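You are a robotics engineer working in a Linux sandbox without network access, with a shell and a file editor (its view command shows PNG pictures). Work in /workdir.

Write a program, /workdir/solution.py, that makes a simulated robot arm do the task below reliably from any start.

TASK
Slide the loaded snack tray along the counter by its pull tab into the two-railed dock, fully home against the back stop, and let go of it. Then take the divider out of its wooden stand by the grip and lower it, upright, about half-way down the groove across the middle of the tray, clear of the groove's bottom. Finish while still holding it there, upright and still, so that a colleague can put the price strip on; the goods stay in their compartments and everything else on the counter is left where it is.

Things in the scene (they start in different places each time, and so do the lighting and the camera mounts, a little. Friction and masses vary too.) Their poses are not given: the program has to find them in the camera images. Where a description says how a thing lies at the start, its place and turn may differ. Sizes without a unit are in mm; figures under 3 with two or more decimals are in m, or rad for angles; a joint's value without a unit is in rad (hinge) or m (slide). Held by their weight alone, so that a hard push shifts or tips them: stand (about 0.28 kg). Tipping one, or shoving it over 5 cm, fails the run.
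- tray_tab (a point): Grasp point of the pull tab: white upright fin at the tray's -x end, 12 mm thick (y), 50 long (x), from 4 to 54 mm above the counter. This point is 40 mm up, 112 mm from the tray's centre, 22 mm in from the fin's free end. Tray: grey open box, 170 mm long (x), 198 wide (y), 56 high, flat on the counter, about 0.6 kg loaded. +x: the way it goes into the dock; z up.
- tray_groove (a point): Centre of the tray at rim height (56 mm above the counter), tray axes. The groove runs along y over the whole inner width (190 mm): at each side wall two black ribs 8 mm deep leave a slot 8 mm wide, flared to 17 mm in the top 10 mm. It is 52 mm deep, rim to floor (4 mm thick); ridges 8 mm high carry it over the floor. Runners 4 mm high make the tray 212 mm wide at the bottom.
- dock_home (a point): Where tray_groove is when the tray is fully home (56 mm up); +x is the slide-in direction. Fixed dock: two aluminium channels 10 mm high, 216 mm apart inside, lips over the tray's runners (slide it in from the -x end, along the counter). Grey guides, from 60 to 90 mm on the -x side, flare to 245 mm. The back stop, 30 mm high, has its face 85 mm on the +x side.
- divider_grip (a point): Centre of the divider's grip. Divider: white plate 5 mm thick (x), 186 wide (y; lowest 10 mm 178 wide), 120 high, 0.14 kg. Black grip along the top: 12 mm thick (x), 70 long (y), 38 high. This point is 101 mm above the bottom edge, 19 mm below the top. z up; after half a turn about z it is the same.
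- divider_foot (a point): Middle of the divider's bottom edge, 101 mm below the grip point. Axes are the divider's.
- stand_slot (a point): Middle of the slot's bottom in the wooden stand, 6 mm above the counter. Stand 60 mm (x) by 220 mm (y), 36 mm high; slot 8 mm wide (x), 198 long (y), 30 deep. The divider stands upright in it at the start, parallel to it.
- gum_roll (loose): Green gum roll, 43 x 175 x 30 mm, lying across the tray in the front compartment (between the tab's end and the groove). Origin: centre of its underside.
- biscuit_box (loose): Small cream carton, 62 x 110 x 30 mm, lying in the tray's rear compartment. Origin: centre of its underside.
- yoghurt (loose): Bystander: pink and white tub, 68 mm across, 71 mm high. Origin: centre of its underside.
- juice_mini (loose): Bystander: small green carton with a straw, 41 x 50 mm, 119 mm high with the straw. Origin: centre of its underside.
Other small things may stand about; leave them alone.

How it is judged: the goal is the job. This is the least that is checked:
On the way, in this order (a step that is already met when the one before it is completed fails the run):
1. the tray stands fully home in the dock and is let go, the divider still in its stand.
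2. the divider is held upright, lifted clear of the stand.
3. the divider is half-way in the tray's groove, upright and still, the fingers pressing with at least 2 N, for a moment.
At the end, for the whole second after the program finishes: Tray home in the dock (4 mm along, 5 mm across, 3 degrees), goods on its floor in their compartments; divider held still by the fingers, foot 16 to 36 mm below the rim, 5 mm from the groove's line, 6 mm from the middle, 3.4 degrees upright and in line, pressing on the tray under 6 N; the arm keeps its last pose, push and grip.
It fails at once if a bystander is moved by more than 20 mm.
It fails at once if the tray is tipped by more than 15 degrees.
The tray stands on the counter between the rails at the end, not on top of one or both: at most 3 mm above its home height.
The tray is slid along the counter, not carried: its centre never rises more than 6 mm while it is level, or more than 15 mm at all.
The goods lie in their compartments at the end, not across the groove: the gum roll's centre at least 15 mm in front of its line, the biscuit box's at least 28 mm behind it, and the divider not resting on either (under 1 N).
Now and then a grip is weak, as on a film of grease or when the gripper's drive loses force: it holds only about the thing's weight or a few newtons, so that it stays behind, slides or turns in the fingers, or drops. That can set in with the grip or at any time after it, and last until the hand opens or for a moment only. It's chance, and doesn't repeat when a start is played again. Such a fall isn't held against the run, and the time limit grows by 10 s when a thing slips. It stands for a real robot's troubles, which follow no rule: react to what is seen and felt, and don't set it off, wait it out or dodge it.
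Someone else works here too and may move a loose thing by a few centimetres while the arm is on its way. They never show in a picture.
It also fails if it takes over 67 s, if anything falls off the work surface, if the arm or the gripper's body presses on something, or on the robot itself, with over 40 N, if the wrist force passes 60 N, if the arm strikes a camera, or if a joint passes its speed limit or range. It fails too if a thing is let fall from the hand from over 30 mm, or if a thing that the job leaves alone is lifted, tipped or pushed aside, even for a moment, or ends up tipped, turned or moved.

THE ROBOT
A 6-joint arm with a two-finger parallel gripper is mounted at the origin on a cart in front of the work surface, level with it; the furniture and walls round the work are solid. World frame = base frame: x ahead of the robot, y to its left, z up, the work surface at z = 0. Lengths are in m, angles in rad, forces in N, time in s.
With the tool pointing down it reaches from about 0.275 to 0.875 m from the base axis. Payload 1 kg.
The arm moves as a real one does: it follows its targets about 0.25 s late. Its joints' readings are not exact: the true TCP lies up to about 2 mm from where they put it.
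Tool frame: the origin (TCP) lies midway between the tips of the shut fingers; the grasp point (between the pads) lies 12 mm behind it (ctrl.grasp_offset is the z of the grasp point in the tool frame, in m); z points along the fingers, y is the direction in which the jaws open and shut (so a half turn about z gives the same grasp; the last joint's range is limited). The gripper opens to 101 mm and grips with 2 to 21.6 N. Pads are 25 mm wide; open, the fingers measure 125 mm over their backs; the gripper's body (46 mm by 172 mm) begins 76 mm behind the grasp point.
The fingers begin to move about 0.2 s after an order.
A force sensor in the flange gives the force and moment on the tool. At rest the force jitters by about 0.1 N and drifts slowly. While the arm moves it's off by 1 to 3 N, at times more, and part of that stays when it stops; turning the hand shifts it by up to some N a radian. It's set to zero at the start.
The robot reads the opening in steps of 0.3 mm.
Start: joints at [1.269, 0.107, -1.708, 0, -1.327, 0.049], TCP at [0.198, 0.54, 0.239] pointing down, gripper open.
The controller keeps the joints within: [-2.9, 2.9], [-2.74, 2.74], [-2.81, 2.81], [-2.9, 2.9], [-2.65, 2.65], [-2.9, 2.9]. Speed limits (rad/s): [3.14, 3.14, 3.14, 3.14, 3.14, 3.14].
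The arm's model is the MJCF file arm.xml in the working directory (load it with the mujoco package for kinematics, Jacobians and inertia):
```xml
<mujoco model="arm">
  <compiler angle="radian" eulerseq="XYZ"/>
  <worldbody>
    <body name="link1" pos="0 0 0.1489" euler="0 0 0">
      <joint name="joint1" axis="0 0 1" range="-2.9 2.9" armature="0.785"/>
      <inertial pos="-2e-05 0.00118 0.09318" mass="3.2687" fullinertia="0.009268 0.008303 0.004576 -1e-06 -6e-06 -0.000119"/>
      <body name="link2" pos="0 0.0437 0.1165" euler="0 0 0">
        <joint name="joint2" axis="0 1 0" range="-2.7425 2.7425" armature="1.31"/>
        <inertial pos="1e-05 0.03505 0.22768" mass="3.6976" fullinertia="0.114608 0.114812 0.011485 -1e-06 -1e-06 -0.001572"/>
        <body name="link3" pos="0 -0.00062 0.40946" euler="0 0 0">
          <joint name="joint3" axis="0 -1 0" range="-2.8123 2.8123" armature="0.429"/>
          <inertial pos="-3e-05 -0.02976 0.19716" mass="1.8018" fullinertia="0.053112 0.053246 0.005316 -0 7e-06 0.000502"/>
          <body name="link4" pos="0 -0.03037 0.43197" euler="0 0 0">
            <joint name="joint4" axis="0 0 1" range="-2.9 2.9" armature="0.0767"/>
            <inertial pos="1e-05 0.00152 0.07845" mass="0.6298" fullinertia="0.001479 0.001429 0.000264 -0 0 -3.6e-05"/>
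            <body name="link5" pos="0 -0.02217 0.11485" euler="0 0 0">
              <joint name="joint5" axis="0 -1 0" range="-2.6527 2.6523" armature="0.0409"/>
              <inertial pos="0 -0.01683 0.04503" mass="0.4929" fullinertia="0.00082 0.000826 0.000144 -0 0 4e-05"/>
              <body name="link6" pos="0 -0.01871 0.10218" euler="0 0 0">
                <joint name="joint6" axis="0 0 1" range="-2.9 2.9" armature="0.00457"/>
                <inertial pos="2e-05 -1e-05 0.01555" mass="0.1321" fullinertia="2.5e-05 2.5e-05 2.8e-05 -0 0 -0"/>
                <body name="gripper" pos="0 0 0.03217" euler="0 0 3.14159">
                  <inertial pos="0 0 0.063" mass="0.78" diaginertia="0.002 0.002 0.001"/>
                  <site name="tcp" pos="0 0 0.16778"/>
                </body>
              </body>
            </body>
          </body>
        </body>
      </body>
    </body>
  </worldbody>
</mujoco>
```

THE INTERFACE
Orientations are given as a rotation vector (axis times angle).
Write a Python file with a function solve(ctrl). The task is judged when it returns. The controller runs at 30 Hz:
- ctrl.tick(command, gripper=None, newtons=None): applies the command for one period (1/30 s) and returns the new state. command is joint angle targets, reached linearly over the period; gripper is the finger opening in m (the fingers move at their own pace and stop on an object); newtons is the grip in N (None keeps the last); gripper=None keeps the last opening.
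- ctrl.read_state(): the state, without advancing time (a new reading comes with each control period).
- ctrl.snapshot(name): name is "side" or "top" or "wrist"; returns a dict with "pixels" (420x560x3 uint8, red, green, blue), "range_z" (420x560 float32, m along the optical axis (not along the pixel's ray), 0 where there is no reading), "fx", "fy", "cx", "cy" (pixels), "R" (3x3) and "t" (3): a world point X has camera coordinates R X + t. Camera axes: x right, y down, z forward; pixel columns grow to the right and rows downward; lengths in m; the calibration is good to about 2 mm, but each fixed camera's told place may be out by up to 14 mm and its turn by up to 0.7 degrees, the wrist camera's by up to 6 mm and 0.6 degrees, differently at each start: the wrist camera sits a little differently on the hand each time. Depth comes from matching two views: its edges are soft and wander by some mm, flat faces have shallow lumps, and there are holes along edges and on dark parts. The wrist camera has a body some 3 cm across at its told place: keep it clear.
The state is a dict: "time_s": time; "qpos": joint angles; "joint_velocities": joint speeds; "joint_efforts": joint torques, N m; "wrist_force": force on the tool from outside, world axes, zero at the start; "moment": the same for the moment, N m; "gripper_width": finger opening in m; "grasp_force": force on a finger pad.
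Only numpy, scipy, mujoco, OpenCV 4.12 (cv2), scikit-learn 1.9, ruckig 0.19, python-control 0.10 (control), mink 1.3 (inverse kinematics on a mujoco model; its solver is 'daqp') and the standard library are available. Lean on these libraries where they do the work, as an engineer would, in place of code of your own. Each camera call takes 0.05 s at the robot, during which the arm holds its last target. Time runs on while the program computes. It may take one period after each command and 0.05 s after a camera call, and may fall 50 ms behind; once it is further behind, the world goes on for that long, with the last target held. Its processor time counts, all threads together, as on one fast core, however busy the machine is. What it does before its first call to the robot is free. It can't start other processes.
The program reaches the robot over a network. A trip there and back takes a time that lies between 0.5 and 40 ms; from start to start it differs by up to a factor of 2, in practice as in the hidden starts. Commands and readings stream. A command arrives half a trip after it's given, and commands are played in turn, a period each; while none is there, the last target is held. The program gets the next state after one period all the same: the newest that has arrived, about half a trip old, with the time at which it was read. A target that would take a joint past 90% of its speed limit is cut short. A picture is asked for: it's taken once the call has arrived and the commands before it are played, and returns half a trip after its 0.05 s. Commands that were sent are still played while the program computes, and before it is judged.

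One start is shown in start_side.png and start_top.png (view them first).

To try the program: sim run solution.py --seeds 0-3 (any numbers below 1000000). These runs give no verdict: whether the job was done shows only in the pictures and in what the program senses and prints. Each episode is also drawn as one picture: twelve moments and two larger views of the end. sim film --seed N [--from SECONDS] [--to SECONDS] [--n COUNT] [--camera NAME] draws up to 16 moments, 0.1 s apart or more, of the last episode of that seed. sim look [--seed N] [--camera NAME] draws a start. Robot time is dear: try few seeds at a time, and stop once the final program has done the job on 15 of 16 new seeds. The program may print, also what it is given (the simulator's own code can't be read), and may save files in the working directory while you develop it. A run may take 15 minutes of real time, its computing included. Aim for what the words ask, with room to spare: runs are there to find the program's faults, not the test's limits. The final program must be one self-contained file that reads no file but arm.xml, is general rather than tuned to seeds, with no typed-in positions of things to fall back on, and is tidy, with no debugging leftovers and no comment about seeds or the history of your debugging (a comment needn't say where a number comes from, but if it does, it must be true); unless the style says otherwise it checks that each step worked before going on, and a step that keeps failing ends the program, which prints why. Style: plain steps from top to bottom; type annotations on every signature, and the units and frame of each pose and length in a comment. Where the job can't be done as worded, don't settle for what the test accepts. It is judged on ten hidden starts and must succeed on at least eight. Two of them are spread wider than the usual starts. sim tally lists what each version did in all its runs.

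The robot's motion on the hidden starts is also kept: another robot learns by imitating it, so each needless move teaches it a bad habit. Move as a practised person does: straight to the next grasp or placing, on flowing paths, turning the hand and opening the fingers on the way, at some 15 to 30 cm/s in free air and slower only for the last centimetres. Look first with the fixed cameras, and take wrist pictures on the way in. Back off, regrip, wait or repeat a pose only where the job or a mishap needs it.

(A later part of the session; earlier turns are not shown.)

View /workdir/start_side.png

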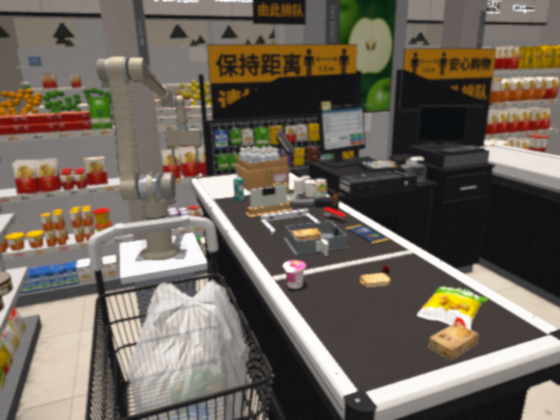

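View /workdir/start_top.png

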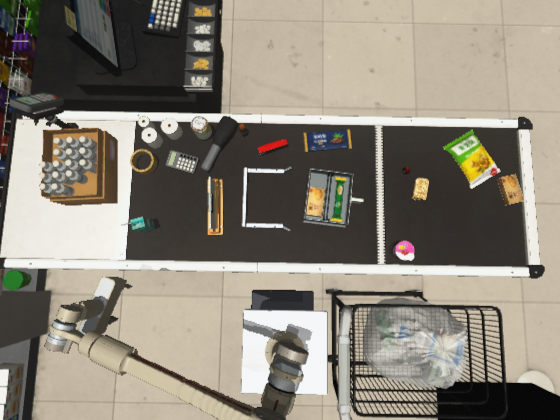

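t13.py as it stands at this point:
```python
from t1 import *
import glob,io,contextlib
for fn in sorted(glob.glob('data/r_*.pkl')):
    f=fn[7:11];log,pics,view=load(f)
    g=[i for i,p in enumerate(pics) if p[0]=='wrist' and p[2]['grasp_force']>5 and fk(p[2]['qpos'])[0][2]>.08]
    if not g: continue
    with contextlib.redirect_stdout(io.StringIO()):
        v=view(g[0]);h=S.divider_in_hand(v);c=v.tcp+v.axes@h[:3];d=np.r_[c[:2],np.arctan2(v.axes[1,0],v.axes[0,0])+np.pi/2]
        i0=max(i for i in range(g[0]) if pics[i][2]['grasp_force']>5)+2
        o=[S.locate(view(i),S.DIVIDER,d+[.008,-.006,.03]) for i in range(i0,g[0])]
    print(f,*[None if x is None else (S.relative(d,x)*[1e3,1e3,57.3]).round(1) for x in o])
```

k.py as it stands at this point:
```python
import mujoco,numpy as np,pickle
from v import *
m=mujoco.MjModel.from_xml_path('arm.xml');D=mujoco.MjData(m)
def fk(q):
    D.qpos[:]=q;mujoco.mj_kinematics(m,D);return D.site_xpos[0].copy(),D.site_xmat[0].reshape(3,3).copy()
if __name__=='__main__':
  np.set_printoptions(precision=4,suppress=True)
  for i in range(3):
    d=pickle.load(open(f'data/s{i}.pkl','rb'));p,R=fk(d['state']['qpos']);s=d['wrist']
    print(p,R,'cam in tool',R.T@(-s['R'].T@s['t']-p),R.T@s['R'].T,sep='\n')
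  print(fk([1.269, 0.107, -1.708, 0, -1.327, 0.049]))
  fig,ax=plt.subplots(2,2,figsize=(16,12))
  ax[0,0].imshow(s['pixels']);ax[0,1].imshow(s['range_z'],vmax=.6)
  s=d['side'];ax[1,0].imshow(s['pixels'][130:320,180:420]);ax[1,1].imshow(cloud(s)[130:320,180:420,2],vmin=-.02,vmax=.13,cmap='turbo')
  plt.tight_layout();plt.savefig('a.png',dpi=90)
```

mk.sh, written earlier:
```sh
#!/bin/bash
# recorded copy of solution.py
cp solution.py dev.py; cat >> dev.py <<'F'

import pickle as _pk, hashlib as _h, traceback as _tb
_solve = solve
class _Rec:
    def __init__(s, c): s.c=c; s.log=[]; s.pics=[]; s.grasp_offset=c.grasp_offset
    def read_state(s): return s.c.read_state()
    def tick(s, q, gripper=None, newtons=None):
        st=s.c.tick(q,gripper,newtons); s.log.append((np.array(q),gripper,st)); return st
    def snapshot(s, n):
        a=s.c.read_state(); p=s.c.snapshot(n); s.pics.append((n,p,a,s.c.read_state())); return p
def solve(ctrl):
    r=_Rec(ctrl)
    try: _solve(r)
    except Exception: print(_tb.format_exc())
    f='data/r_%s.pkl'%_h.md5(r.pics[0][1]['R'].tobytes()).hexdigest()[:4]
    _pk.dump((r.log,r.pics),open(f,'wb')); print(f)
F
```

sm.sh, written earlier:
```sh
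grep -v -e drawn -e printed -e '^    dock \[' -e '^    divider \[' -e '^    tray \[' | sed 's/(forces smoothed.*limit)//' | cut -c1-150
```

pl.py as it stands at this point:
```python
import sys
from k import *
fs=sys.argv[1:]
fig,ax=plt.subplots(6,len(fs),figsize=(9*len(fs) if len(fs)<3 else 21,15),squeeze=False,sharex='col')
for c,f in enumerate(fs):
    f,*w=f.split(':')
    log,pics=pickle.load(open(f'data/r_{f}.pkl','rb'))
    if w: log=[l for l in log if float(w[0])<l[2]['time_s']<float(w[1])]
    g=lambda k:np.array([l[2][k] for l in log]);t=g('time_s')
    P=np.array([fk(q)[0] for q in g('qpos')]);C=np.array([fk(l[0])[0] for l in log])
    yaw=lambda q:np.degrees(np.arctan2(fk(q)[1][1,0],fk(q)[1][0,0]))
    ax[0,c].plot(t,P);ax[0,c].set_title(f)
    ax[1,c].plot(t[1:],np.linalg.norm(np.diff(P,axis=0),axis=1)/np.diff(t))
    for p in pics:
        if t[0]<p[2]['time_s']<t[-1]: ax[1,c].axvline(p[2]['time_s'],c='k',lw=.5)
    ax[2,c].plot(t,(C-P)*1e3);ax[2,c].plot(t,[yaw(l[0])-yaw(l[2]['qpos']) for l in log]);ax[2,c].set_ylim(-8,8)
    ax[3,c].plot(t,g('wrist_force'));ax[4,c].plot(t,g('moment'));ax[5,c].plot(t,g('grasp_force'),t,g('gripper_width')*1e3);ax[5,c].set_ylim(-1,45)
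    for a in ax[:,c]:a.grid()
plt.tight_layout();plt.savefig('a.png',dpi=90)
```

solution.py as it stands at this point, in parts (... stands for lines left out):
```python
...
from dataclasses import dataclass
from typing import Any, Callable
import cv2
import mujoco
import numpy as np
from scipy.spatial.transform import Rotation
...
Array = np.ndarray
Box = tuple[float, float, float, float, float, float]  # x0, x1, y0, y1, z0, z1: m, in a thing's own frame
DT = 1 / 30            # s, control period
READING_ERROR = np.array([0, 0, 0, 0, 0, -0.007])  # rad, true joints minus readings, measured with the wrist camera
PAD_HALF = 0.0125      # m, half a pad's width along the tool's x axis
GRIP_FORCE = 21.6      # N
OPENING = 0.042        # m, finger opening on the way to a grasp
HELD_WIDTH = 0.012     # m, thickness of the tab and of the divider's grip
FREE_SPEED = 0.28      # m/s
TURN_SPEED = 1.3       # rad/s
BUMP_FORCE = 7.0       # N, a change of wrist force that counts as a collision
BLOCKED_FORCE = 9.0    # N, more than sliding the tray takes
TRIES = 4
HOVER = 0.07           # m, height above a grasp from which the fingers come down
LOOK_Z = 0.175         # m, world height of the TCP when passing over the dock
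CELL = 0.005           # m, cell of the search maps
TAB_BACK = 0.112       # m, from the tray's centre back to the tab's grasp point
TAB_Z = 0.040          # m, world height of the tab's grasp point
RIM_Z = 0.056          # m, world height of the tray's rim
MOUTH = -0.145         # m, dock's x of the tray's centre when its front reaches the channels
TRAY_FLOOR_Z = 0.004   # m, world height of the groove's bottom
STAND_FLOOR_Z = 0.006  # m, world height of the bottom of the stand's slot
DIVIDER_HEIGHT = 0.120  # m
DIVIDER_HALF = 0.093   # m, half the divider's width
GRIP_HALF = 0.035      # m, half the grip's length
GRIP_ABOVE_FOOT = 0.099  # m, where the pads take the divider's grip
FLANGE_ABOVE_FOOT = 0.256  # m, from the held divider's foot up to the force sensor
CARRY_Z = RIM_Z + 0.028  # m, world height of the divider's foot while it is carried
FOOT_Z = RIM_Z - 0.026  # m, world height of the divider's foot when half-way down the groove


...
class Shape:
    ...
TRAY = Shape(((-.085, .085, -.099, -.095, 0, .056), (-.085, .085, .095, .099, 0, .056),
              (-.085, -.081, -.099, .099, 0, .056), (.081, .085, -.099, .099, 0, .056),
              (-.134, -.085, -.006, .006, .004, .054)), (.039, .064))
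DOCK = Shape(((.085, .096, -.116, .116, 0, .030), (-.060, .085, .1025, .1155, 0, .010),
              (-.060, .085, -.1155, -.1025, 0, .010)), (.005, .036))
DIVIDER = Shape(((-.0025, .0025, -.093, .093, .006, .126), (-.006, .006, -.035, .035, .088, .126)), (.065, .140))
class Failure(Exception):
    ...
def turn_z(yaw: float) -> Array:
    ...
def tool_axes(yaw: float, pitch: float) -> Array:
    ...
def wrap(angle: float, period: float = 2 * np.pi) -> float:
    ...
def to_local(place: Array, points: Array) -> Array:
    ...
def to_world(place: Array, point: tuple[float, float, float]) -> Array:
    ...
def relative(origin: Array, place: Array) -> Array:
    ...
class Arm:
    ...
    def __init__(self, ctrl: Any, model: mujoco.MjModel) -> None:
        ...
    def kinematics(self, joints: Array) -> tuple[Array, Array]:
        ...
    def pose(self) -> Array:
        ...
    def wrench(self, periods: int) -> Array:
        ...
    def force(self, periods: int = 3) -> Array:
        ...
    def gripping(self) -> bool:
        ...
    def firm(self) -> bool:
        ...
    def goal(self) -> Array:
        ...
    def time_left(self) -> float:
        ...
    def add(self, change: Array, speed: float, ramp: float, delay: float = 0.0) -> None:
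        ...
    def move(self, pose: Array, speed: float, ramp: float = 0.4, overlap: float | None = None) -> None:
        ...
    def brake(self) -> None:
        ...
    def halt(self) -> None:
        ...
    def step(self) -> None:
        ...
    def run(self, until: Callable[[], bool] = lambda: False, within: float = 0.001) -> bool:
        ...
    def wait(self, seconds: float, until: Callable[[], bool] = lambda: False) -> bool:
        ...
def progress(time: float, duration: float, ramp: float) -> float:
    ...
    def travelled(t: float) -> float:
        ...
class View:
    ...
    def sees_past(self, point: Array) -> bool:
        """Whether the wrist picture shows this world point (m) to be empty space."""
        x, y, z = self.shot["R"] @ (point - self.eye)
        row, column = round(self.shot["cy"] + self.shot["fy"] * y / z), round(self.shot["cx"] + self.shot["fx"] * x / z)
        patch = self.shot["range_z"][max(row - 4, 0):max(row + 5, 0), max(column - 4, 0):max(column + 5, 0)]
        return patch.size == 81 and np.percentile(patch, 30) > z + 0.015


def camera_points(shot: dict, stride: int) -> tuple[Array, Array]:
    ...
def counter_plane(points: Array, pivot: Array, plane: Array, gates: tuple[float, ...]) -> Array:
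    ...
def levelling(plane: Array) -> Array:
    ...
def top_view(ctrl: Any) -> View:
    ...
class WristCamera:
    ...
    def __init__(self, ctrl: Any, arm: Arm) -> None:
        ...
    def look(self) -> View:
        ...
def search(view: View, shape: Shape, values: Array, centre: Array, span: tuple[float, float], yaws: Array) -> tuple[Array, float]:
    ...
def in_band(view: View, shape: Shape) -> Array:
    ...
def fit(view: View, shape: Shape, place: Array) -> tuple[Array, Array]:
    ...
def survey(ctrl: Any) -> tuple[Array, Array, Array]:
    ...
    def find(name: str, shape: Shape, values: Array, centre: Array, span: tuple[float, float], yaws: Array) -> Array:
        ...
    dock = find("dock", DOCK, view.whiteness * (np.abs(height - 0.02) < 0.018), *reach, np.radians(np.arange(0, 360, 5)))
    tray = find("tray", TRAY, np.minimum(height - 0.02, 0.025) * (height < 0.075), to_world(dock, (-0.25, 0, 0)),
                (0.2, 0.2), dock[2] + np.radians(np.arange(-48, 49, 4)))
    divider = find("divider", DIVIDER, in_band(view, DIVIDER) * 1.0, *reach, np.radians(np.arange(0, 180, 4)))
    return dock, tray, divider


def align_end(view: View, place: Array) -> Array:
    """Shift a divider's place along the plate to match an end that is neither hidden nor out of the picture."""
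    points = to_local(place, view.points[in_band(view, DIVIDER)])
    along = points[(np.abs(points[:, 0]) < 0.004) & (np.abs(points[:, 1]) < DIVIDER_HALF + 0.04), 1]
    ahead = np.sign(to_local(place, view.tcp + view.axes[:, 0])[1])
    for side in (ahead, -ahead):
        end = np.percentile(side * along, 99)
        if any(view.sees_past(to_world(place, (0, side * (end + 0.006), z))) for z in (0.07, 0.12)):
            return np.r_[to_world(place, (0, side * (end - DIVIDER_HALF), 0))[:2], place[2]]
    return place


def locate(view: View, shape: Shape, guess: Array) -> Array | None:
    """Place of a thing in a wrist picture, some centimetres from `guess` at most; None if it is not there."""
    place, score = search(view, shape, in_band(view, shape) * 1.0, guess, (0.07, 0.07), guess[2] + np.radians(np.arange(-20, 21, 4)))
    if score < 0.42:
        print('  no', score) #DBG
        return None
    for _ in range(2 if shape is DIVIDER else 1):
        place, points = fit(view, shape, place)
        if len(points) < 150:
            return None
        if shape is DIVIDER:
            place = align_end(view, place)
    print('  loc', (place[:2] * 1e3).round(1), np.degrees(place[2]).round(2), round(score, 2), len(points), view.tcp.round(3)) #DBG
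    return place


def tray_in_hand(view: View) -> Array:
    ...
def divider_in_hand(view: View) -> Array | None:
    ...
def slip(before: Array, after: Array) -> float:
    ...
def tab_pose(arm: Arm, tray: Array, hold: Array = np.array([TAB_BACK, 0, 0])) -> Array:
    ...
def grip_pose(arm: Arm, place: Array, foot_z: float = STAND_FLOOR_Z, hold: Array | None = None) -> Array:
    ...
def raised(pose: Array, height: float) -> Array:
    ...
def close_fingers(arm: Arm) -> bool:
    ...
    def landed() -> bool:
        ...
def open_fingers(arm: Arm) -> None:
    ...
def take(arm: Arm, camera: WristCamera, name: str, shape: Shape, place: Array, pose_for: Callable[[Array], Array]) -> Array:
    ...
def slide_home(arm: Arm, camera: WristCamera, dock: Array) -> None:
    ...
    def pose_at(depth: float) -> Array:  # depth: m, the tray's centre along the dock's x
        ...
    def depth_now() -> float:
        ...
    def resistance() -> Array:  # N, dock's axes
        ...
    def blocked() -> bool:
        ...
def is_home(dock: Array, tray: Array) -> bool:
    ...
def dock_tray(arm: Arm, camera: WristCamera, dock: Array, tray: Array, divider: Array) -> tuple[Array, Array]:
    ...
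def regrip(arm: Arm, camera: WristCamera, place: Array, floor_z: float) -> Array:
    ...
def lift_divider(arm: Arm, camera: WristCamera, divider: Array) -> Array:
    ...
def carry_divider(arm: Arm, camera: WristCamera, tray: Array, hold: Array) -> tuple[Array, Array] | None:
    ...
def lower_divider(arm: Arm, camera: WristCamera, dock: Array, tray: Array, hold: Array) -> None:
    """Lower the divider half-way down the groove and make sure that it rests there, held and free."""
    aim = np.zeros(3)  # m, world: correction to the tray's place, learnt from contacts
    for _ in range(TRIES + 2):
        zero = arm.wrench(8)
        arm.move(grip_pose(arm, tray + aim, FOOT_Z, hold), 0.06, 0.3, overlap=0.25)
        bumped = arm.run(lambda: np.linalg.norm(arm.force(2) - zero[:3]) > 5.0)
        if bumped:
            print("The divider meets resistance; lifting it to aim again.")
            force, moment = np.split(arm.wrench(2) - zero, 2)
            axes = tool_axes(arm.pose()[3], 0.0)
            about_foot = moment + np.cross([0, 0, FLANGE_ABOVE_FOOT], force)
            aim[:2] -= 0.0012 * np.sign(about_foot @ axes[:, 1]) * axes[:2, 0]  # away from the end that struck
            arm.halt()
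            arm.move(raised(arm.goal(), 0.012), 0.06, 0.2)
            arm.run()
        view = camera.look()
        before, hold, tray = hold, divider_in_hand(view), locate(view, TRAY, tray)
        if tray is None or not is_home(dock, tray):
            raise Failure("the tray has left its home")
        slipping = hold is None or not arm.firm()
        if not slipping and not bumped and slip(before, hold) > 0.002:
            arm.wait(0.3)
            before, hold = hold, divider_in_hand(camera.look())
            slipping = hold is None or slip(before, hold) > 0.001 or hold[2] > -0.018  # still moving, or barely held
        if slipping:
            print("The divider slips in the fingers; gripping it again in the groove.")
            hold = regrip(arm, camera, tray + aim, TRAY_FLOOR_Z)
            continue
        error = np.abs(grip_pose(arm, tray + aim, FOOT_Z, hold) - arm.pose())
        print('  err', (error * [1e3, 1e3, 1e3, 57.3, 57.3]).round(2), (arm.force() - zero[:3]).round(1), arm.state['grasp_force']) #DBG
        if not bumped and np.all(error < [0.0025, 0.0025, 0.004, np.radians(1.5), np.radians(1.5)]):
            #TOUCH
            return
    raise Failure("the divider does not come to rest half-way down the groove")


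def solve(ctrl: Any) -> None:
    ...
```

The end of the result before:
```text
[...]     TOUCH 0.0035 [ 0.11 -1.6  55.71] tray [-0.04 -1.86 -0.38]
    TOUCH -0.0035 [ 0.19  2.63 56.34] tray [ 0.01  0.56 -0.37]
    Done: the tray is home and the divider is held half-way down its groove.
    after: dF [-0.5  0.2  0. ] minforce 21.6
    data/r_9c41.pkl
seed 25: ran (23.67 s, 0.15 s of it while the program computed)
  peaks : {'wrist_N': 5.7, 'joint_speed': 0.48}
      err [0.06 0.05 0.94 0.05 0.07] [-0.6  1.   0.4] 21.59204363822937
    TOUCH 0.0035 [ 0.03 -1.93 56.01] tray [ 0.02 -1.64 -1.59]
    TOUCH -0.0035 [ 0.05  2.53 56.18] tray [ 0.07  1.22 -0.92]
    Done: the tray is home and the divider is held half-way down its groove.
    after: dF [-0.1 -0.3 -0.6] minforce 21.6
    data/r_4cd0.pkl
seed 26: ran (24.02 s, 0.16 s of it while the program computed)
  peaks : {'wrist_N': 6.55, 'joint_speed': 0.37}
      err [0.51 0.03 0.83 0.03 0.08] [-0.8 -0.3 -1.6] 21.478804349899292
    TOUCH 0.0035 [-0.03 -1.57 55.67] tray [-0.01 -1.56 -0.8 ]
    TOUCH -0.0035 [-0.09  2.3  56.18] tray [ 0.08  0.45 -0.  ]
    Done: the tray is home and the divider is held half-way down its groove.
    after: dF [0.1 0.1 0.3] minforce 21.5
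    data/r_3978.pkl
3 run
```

```bash
cd /workdir; python - <<'E'
s=open('solution.py').read()
def rep(a,b):
    global s
    assert s.count(a)==1,(s.count(a),a); s=s.replace(a,b)
rep("GRIP_HALF = 0.035      # m, half the grip's length","GRIP_HALF = 0.0346     # m, half the grip's length as the depth camera sees it")
a=s.index("def align_end");b=s.index("def locate(")
s=s[:a]+'''def align_ends(view: View, place: Array, guess: Array) -> Array:
    """Shift a divider's place along the plate to match an end in plain view, or else as near `guess` as the points allow."""
    points = to_local(place, view.points[in_band(view, DIVIDER)])
    along = points[(np.abs(points[:, 0]) < 0.004) & (np.abs(points[:, 1]) < DIVIDER_HALF + 0.04), 1]
    ends = dict(zip((-1, 1), np.percentile(along, (1, 99))))
    shift = np.clip(relative(place, guess)[1], ends[1] - DIVIDER_HALF, ends[-1] + DIVIDER_HALF)
    ahead = 1 if to_local(place, view.tcp + view.axes[:, 0])[1] > 0 else -1
    edge_on = abs(to_local(place, view.eye)[0]) < 0.04  # a finger then hides the other end
    for side in (ahead,) if edge_on else (-ahead, ahead):
        if any(view.sees_past(to_world(place, (0, ends[side] + side * 0.005, z))) for z in (0.07, 0.12)):
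            shift = ends[side] - side * DIVIDER_HALF
    return np.r_[to_world(place, (0, shift, 0))[:2], place[2]]


'''+s[b:]
rep("align_end(view, place)","align_ends(view, place, guess)")
rep("max(row - 4, 0):max(row + 5, 0), max(column - 4, 0):max(column + 5, 0)]","max(row - 3, 0):max(row + 4, 0), max(column - 3, 0):max(column + 4, 0)]")
rep("patch.size == 81","patch.size == 49")
open('solution.py','w').write(s)
E
python t13.py
```

```text
195c [-0.6 -8.   0.1] [-0.6  1.2 -0.4] [-0.5 -0.1 -0.2] [-0.7  1.9 -0. ]
291c [-0.7 -1.7 -0.2] [-0.4  1.3  0. ]
2e09 [-0.2 -1.6 -0.1] [-0.5 -1.6  0.1]
3978 [ 1.5 -1.1 -1.7] [-0.4  1.6 -0.1]
43d3 [-0.6 -1.7  0.3] [-0.4  1.1  0. ]
4619 [ 0.3  1.5 -0.6] [-0.5  0.5 -0. ]
4bdd [-0.4  0.7  0.2] [-0.4  1.7 -0. ]
4cd0 [-0.7  2.6  0.4] [-0.5 -0.4 -0. ]
61a9 [-0.5 -1.6  0.3] [-0.7 -9.   0.1]
6acb [-2.5  2.2  1.9] [-2.3  2.1  2. ]
7e46 [-0.7  2.3  0.4] [-0.7  1.4  0. ]
8242 [-0.3 -2.2  0.4] [-0.3  0.4 -0. ]
828b [-0.1 -1.1 -0.2] [-0.3  1.   0. ]
8ef1 [-3.8  2.   2.8] [-2.3  2.1  1.3]
9c41 [-0.5 -0.5 -0.1] [-0.2 -9.  -0.2] [-0.3  1.5 -0. ] [-0.4  1.4 -0. ]
a51e [-0.4 -1.8  0.4] [-0.4  1.2 -0. ]
bf47 [-0.1  1.8 -0. ] [-0.6  0.9  0.1]
bfe5 [ 0.2 -1.1  0. ] [-0.4  1.2  0. ]
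c10c [-0.3  1.4 -0.2] [-0.6  0.8  0. ]
c40a [-0.4 -2.4  0. ] [-0.9  1.1  0.1]
c87c [-0.8 -1.9  0.6] [-0.5  1.   0. ]
cc43 [-0.5  1.7  0.3] [-0.4  1.3  0.1]
d35e [ 0.  -1.7 -0.4] [-0.5  1.1 -0. ]
d772 [-0.3 -1.5  0. ] [-0.7 -8.2  0.2] [-0.5 -6.9  0.1] [-0.5 -4.6  0. ]
d9c8 [-0.6 -2.2  0.2] [-0.2 -7.  -0. ]
f3f6 [-0.  2. -0.] [-0.3  0.9  0. ]
f618 [-1.6  2.8  1.1] [-0.8  1.6  0.1]
```

```bash
cd /workdir; cat > df.py <<'E'
import sys
from k import *
fs=sys.argv[1:];n=(len(fs)+1)//2
fig,ax=plt.subplots(n,2,figsize=(18,4.2*n))
for a,f in zip(ax.flat,fs):
    log,pics=pickle.load(open(f'data/r_{f}.pkl','rb'));A,B=[p['pixels'][100:275,100:470].astype(float).mean(2) for p in (pics[0][1],pics[-1][1])]
    a.imshow(np.stack([A,B,B],-1)/255,interpolation='nearest');a.set_title(f);a.axis('off')
plt.tight_layout();plt.savefig('a.png',dpi=90)
E
python df.py 8242 bfe5 c87c 828b a51e d9c8 c10c 4cd0
```

View /workdir/a.png

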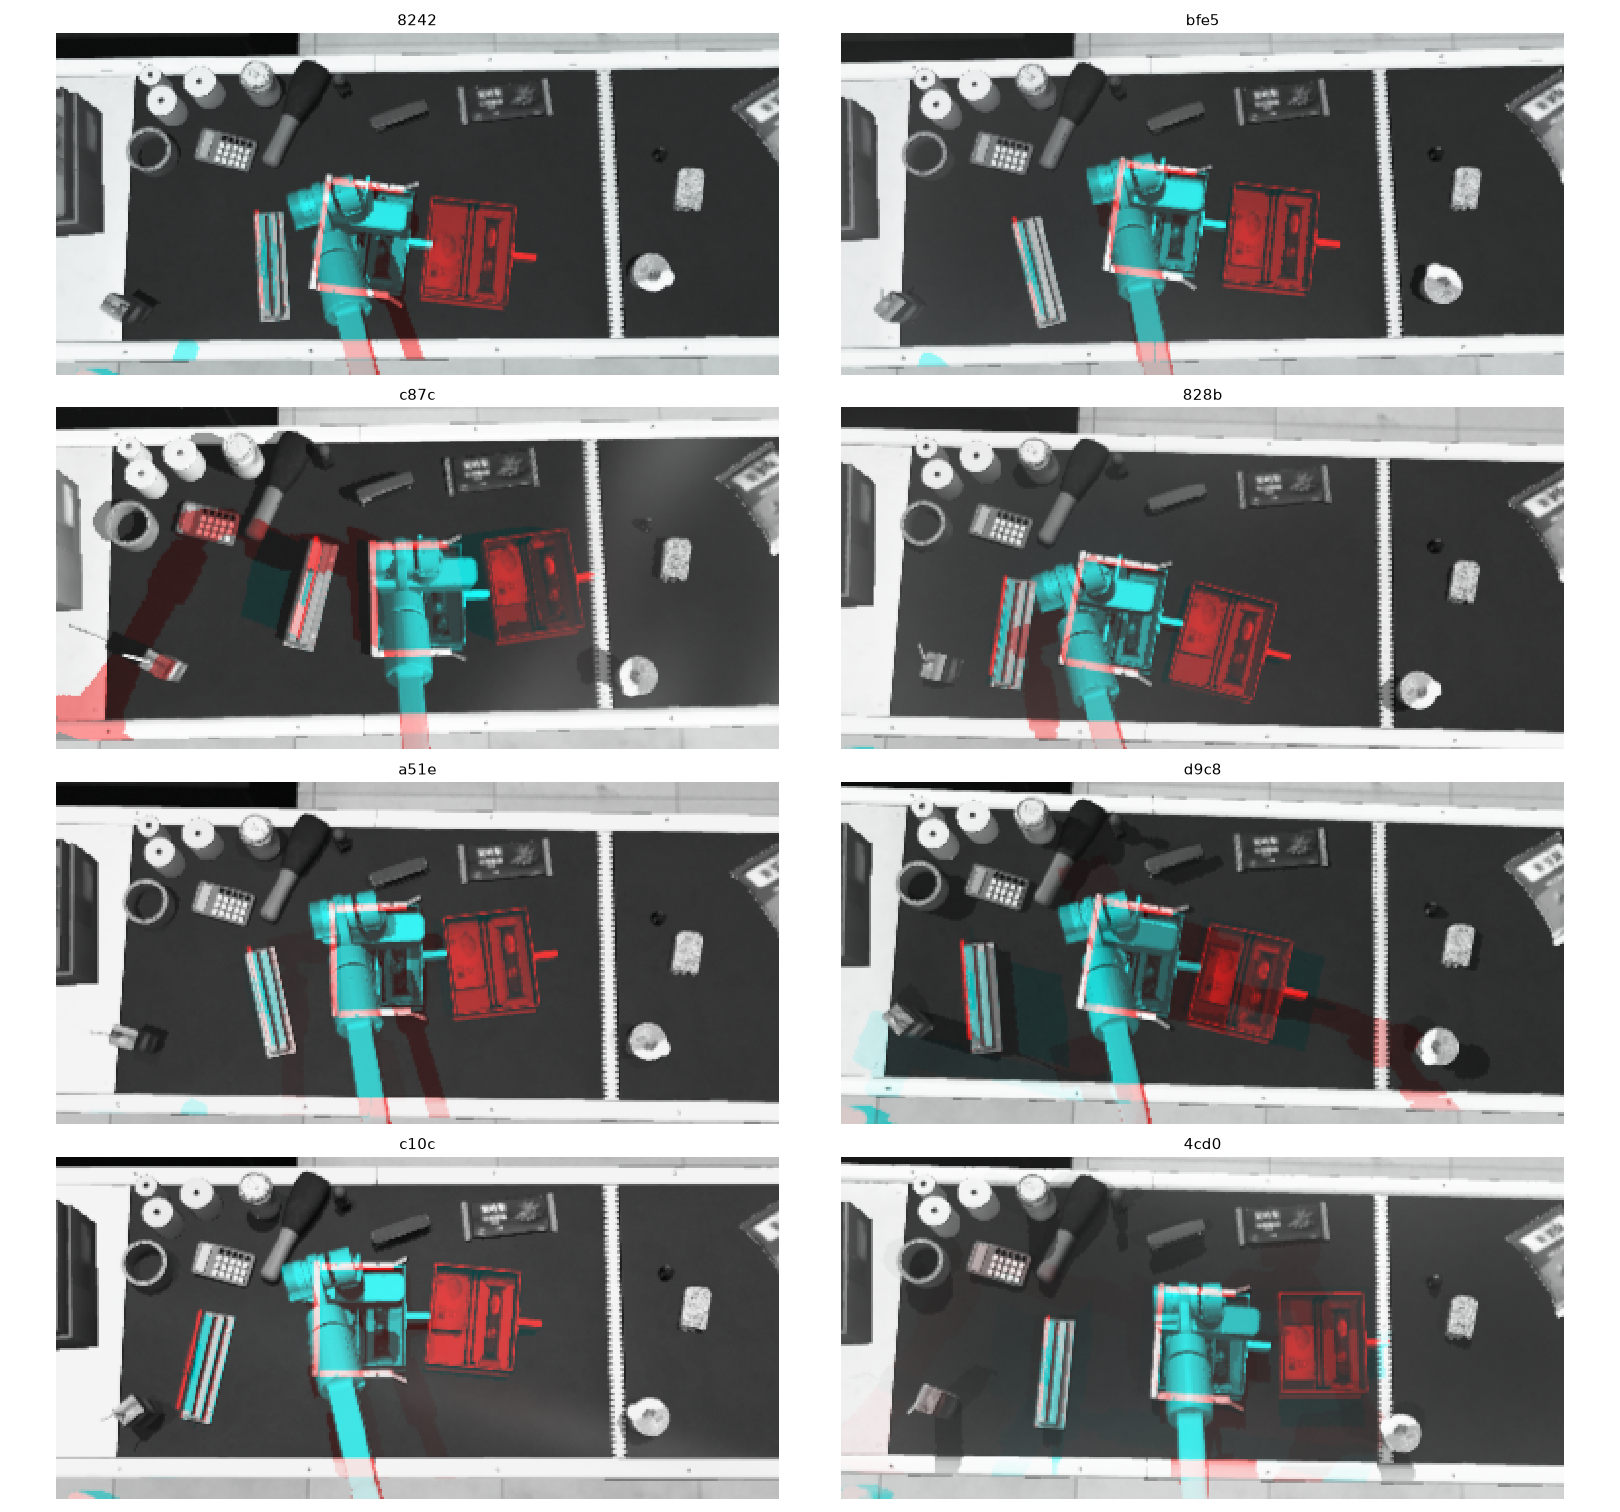

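```bash
cd /workdir; python - <<'E'
s=open('solution.py').read()
def rep(a,b):
    global s
    assert s.count(a)==1,(s.count(a),a); s=s.replace(a,b)
rep('''        bumped = arm.run(lambda: np.linalg.norm(arm.force(2) - zero[:3]) > 5.0)
        if bumped:
''','''        bumped = arm.run(lambda: not arm.gripping() or np.linalg.norm(arm.force(2) - zero[:3]) > 5.0)
        if not arm.gripping():
            arm.halt()
        elif bumped:
''')
open('solution.py','w').write(s)
E
cat > inj.py <<'E'
import sys,subprocess
subprocess.run('./mk.sh');mode=sys.argv[1];s=open('dev.py').read()
s=s.replace("        st=s.c.tick(q,gripper,newtons);","        gripper,newtons=_fault(s,gripper,newtons)\n        st=s.c.tick(q,gripper,newtons);")
s+='''
_M=%r;_S=dict(on=0,n=0,done=False);_m=mujoco.MjModel.from_xml_path('arm.xml');_d=mujoco.MjData(_m)
def _fault(s,g,n):
    if not s.log or _S['done']: return g,n
    st=s.log[-1][2];_d.qpos[:]=st['qpos'];mujoco.mj_kinematics(_m,_d);z=_d.site_xpos[0][2];held=st['grasp_force']>1
    if held and z>.165: _S['up']=_S.get('up',0)+1
    if held and z<.05: _S['tab']=_S.get('tab',0)+1
    when,what=_M.split('_')[:2]
    trig={'grasp':held and .08<z<.1,'lift':held and .096<z<.11,'carry':_S.get('up',0)>6,'late':_S.get('up',0)>6 and z<.16,'groove':_S.get('up',0)>6 and z<.135,'tab':_S.get('tab',0)>6,'none':False}[when]
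    if trig and not _S['on']: _S['on']=1;print('  FAULT',_M,st['time_s'])
    if _S['on']:
        if g>0.01: _S['done']=True;return g,n
        _S['n']+=1
        if what=='weak': return g,2.0
        if _S['n']<=int(what): return .0128,n
        _S['done']=True
    return g,n
if 'moved' in _M:
    _sv=survey;_lo=locate;_c={}
    def survey(c):
        d,t,v=_sv(c);return d,t+[.028,-.022,.12],v+[-.025,.025,-.15]
if 'latemove' in _M:
    _lo=locate;_c={}
    def locate(v,sh,g):
        r=_lo(v,sh,g)
        if sh is not DOCK and id(sh) not in _c: _c[id(sh)]=1;return r+[.025,.025,.1]
        return r
if 'skew' in _M:
    _sh=slide_home;_ld=lower_divider;_k=[]
    def slide_home(a,c,d): return _sh(a,c,d+[-.0035,0,0])
    def lower_divider(a,c,d,t,h): return _ld(a,c,d,t+[-.0035,0,0],h)
'''%mode
open('dev_%s.py'%mode,'w').write(s)
E
i=30; for m in grasp_weak_moved lift_6_latemove carry_2_skew groove_6 late_weak tab_weak_skew; do python inj.py $m; echo "== $m"; sim run dev_$m.py --seeds $i | tee -a all.log | bash sm.sh | grep -v '  loc '; i=$((i+1)); done
```

```text
== grasp_weak_moved
seed 30: ran (23.4 s, 0.15 s of it while the program computed)
  peaks : {'wrist_N': 5.55, 'joint_speed': 0.43}
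      tray in hand [112.2    0.18   0.05]
      tray in hand [112.18   0.13   0.02]
      slide end 9.07 -0.5 [-6.2 -0.4 -2.1]
      home? [-0.34  0.15  0.09]
      FAULT grasp_weak_moved 13.3833
      hold [ -0.57  -0.26 -31.44   0.01] 699 316 [0.484 0.349 0.094]
    The divider slips in the fingers; gripping it again in its stand.
      hold [ -0.8   -0.32 -31.69   0.15] 702 310 [0.484 0.35  0.094]
      hold [ -0.75  -0.28 -31.51   0.17] 686 305 [0.485 0.349 0.094]
    The divider slips in the fingers; gripping it again in its stand.
      hold [ -0.7   -0.3  -31.62   0.27] 698 311 [0.485 0.349 0.094]
      hold [ -0.66  -0.3  -31.27   0.21] 684 290 [0.485 0.349 0.095]
      hold [ -0.7   -0.3  -31.32   0.31] 681 297 [0.482 0.348 0.11 ]
      hold [ -0.78  -0.31 -31.39   0.38] 689 315 [0.525 0.222 0.173]
      hold [ -0.96  -0.32 -31.26   0.31] 702 279 [0.579 0.043 0.173]
      hold [ -0.63  -0.31 -31.26   0.33] 678 324 [0.59  0.013 0.12 ]
      home? [-0.56 -0.22  0.05]
      err [0.57 0.09 0.93 0.03 0.01] [-0.  -0.5  0.9] 21.599924862384796
    Done: the tray is home and the divider is held half-way down its groove.
    after: dF [-0.3 -0.4 -0.2] minforce 21.6
    data/r_1bfd.pkl
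1 run
== lift_6_latemove
seed 31: ran (25.64 s, 0.13 s of it while the program computed)
  peaks : {'wrist_N': 6.0, 'joint_speed': 0.38}
    The tray has moved; aiming again.
      tray in hand [112.19   0.38   0.08]
      tray in hand [112.2    0.49   0.11]
      slide end 10.03 -0.5 [-5.6 -0.2 -2.9]
      home? [-0.69 -0.25 -0.04]
    The divider has moved; aiming again.
      hold [  0.89  -0.23 -32.51   0.22] 680 376 [0.504 0.419 0.094]
      FAULT lift_6_latemove 16.0833
      hold [  0.54  -0.26 -32.49   0.21] 668 379 [0.502 0.417 0.106]
    The divider was lost on the way; going back for it.
      hold [  2.85  -0.24 -32.34   0.02] 682 411 [0.507 0.421 0.094]
      hold [  3.11  -0.19 -32.57   0.27] 672 416 [0.505 0.42  0.105]
      hold [  2.97  -0.23 -32.45   0.1 ] 667 413 [0.516 0.267 0.173]
      hold [  3.05  -0.23 -32.53   0.22] 661 405 [0.525 0.044 0.174]
      hold [  3.09  -0.28 -32.59   0.26] 685 399 [0.527 0.01  0.118]
      home? [-0.84 -0.43 -0.09]
      err [0.2  0.11 0.89 0.04 0.01] [ 0.3 -0.2 -1. ] 21.591661870479584
    Done: the tray is home and the divider is held half-way down its groove.
    after: dF [-0.4 -0.   0.9] minforce 21.6
    data/r_17a0.pkl
1 run
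== carry_2_skew
seed 32: ran (18.35 s, 0.15 s of it while the program computed)
  peaks : {'wrist_N': 8.16, 'joint_speed': 0.53}
      tray in hand [112.12   0.28   0.11]
      tray in hand [112.12   0.15   0.01]
      slide end 8.88 -0.7 [-6.  -5.2 -2.1]
      home? [-0.94  1.9  -0.05]
      hold [  0.92  -0.31 -31.63  -0.01] 708 364 [0.515 0.263 0.094]
      hold [  0.97  -0.34 -31.75   0.12] 727 350 [0.512 0.262 0.11 ]
      FAULT carry_2_skew 14.1667
      hold [  0.7   -0.32 -31.54  -0.07] 712 368 [0.519 0.166 0.173]
      hold [ 32.45  -0.81  37.11 -20.64] 277 23 [0.521 0.117 0.176]
    The divider was lost on the way; going back for it.
      no 0.16445057094097137
      no 0.2213616818189621
    Stopped: the divider is not standing where it was seen.
    after: dF [1.1 0.5 0.5] minforce 0.0
    data/r_bc9d.pkl
1 run
== groove_6
seed 33: ran (20.99 s, 0.14 s of it while the program computed)
  peaks : {'wrist_N': 6.13, 'joint_speed': 0.47}
      tray in hand [112.01   0.39   0.13]
      tray in hand [112.     0.5    0.22]
      slide end 8.72 -0.5 [-6.9 -0.9  1.8]
      home? [-0.41 -0.35 -0.15]
      hold [  1.06  -0.27 -31.57  -0.16] 646 347 [0.497 0.395 0.094]
      hold [  1.07  -0.26 -31.73   0.  ] 649 354 [0.494 0.393 0.106]
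      hold [  0.96  -0.26 -31.67  -0.11] 652 311 [0.539 0.297 0.172]
      hold [  1.19  -0.25 -31.79   0.16] 640 358 [0.593 0.166 0.173]
      FAULT groove_6 16.1583
    The divider meets resistance; lifting it to aim again.
      hold [ 2.   -0.41 -3.21  0.4 ] 458 209 [0.607 0.134 0.132]
      home? [-0.9  -0.77 -0.04]
      err [ 2.78  0.04 14.96  0.02  0.14] [-0.  -1.   0.8] 21.59931778907776
      hold [ 1.94 -0.4  -3.25  0.35] 444 219 [0.605 0.134 0.146]
      home? [-0.99 -0.81 -0.09]
      err [0.21 0.17 0.81 0.06 0.06] [-0.2 -0.5 -1.1] 21.599574387073517
    Done: the tray is home and the divider is held half-way down its groove.
    after: dF [0.2 0.1 0. ] minforce 21.6
    data/r_6da7.pkl
1 run
== late_weak
seed 34: ran (24.67 s, 0.14 s of it while the program computed)
  peaks : {'wrist_N': 6.45, 'joint_speed': 0.38}
      tray in hand [112.24   0.25   0.06]
      tray in hand [112.26   0.16   0.03]
      slide end 8.68 -0.8 [-5.3  0.1 -3. ]
      home? [-0.7  -0.01  0.02]
      hold [  9.14  -0.17 -31.93   0.06] 730 457 [0.53  0.418 0.094]
    The divider slips in the fingers; gripping it again in its stand.
      hold [  8.95  -0.29 -31.94   0.05] 730 435 [0.53  0.418 0.094]
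      hold [  3.71  -0.26 -32.87   0.2 ] 741 364 [0.53  0.417 0.093]
      hold [  3.71  -0.29 -32.75   0.09] 740 366 [0.529 0.417 0.107]
      hold [  3.67  -0.25 -32.89   0.13] 739 353 [0.52  0.275 0.174]
      hold [  3.76  -0.26 -32.84   0.1 ] 745 312 [0.505 0.087 0.174]
      FAULT late_weak 18.3833
      hold [  3.84  -0.22 -32.92   0.26] 748 330 [0.501 0.051 0.118]
      home? [-0.95 -0.15  0.02]
    The divider slips in the fingers; gripping it again in the groove.
      hold [  3.75  -0.3  -32.91   0.2 ] 742 327 [0.501 0.051 0.118]
      hold [  3.63  -0.36 -34.01   0.09] 759 357 [0.503 0.051 0.09 ]
      hold [  3.33  -0.28 -34.03   0.12] 737 330 [0.501 0.051 0.115]
      home? [-0.94 -0.1  -0.03]
      err [0.14 0.09 0.9  0.05 0.03] [ 0.7 -0.3 -1.5] 21.599787175655365
    Done: the tray is home and the divider is held half-way down its groove.
    after: dF [ 0.3 -0.1  0.3] minforce 21.6
    data/r_b639.pkl
1 run
== tab_weak_skew
seed 35: ran (25.88 s, 0.15 s of it while the program computed)
  peaks : {'wrist_N': 11.6, 'joint_speed': 0.53}
      tray in hand [112.15   0.45   0.03]
      FAULT tab_weak_skew 5.5583
      slide end 7.42 -128.9 [-10.1  -3.9  -2.5]
    The tray caught on the dock; easing it back.
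      tray in hand [104.32   0.73   0.21]
    The tab slips in the fingers; gripping it again.
      tray in hand [109.35   0.34   0.05]
      slide end 10.76 -140.4 [-9.1 -3.3 -2.9]
    The tray caught on the dock; easing it back.
      tray in hand [109.48   0.51   0.1 ]
      tray in hand [109.32   0.48   0.11]
      slide end 14.06 -0.8 [-5.5 -0.1 -2.3]
      home? [-0.33  1.57  0.04]
      hold [  0.89  -0.48 -31.8    0.14] 674 296 [0.476 0.367 0.094]
      hold [  0.98  -0.49 -31.85   0.18] 677 304 [0.474 0.366 0.111]
      hold [  0.98  -0.53 -31.87   0.14] 662 308 [0.487 0.272 0.174]
      hold [  1.04  -0.51 -31.68   0.04] 662 321 [0.495 0.176 0.175]
    The divider meets resistance; lifting it to aim again.
      hold [  2.01  -0.46 -31.92   2.92] 660 294 [0.496 0.145 0.142]
      home? [-0.32  1.84  0.02]
      err [ 2.39  0.24 23.78  0.09  2.66] [-0.4 -1.9 -0.3] 21.600001752376556
      hold [  2.21  -0.46 -31.74   2.77] 655 337 [0.498 0.145 0.119]
      home? [-0.39  1.48 -0.05]
      err [0.04 0.08 0.71 0.07 0.12] [-0.7  0.8  1.1] 21.600220799446106
    Done: the tray is home and the divider is held half-way down its groove.
    after: dF [-0.2  0.2  0.2] minforce 21.6
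    data/r_0a6f.pkl
1 run
```

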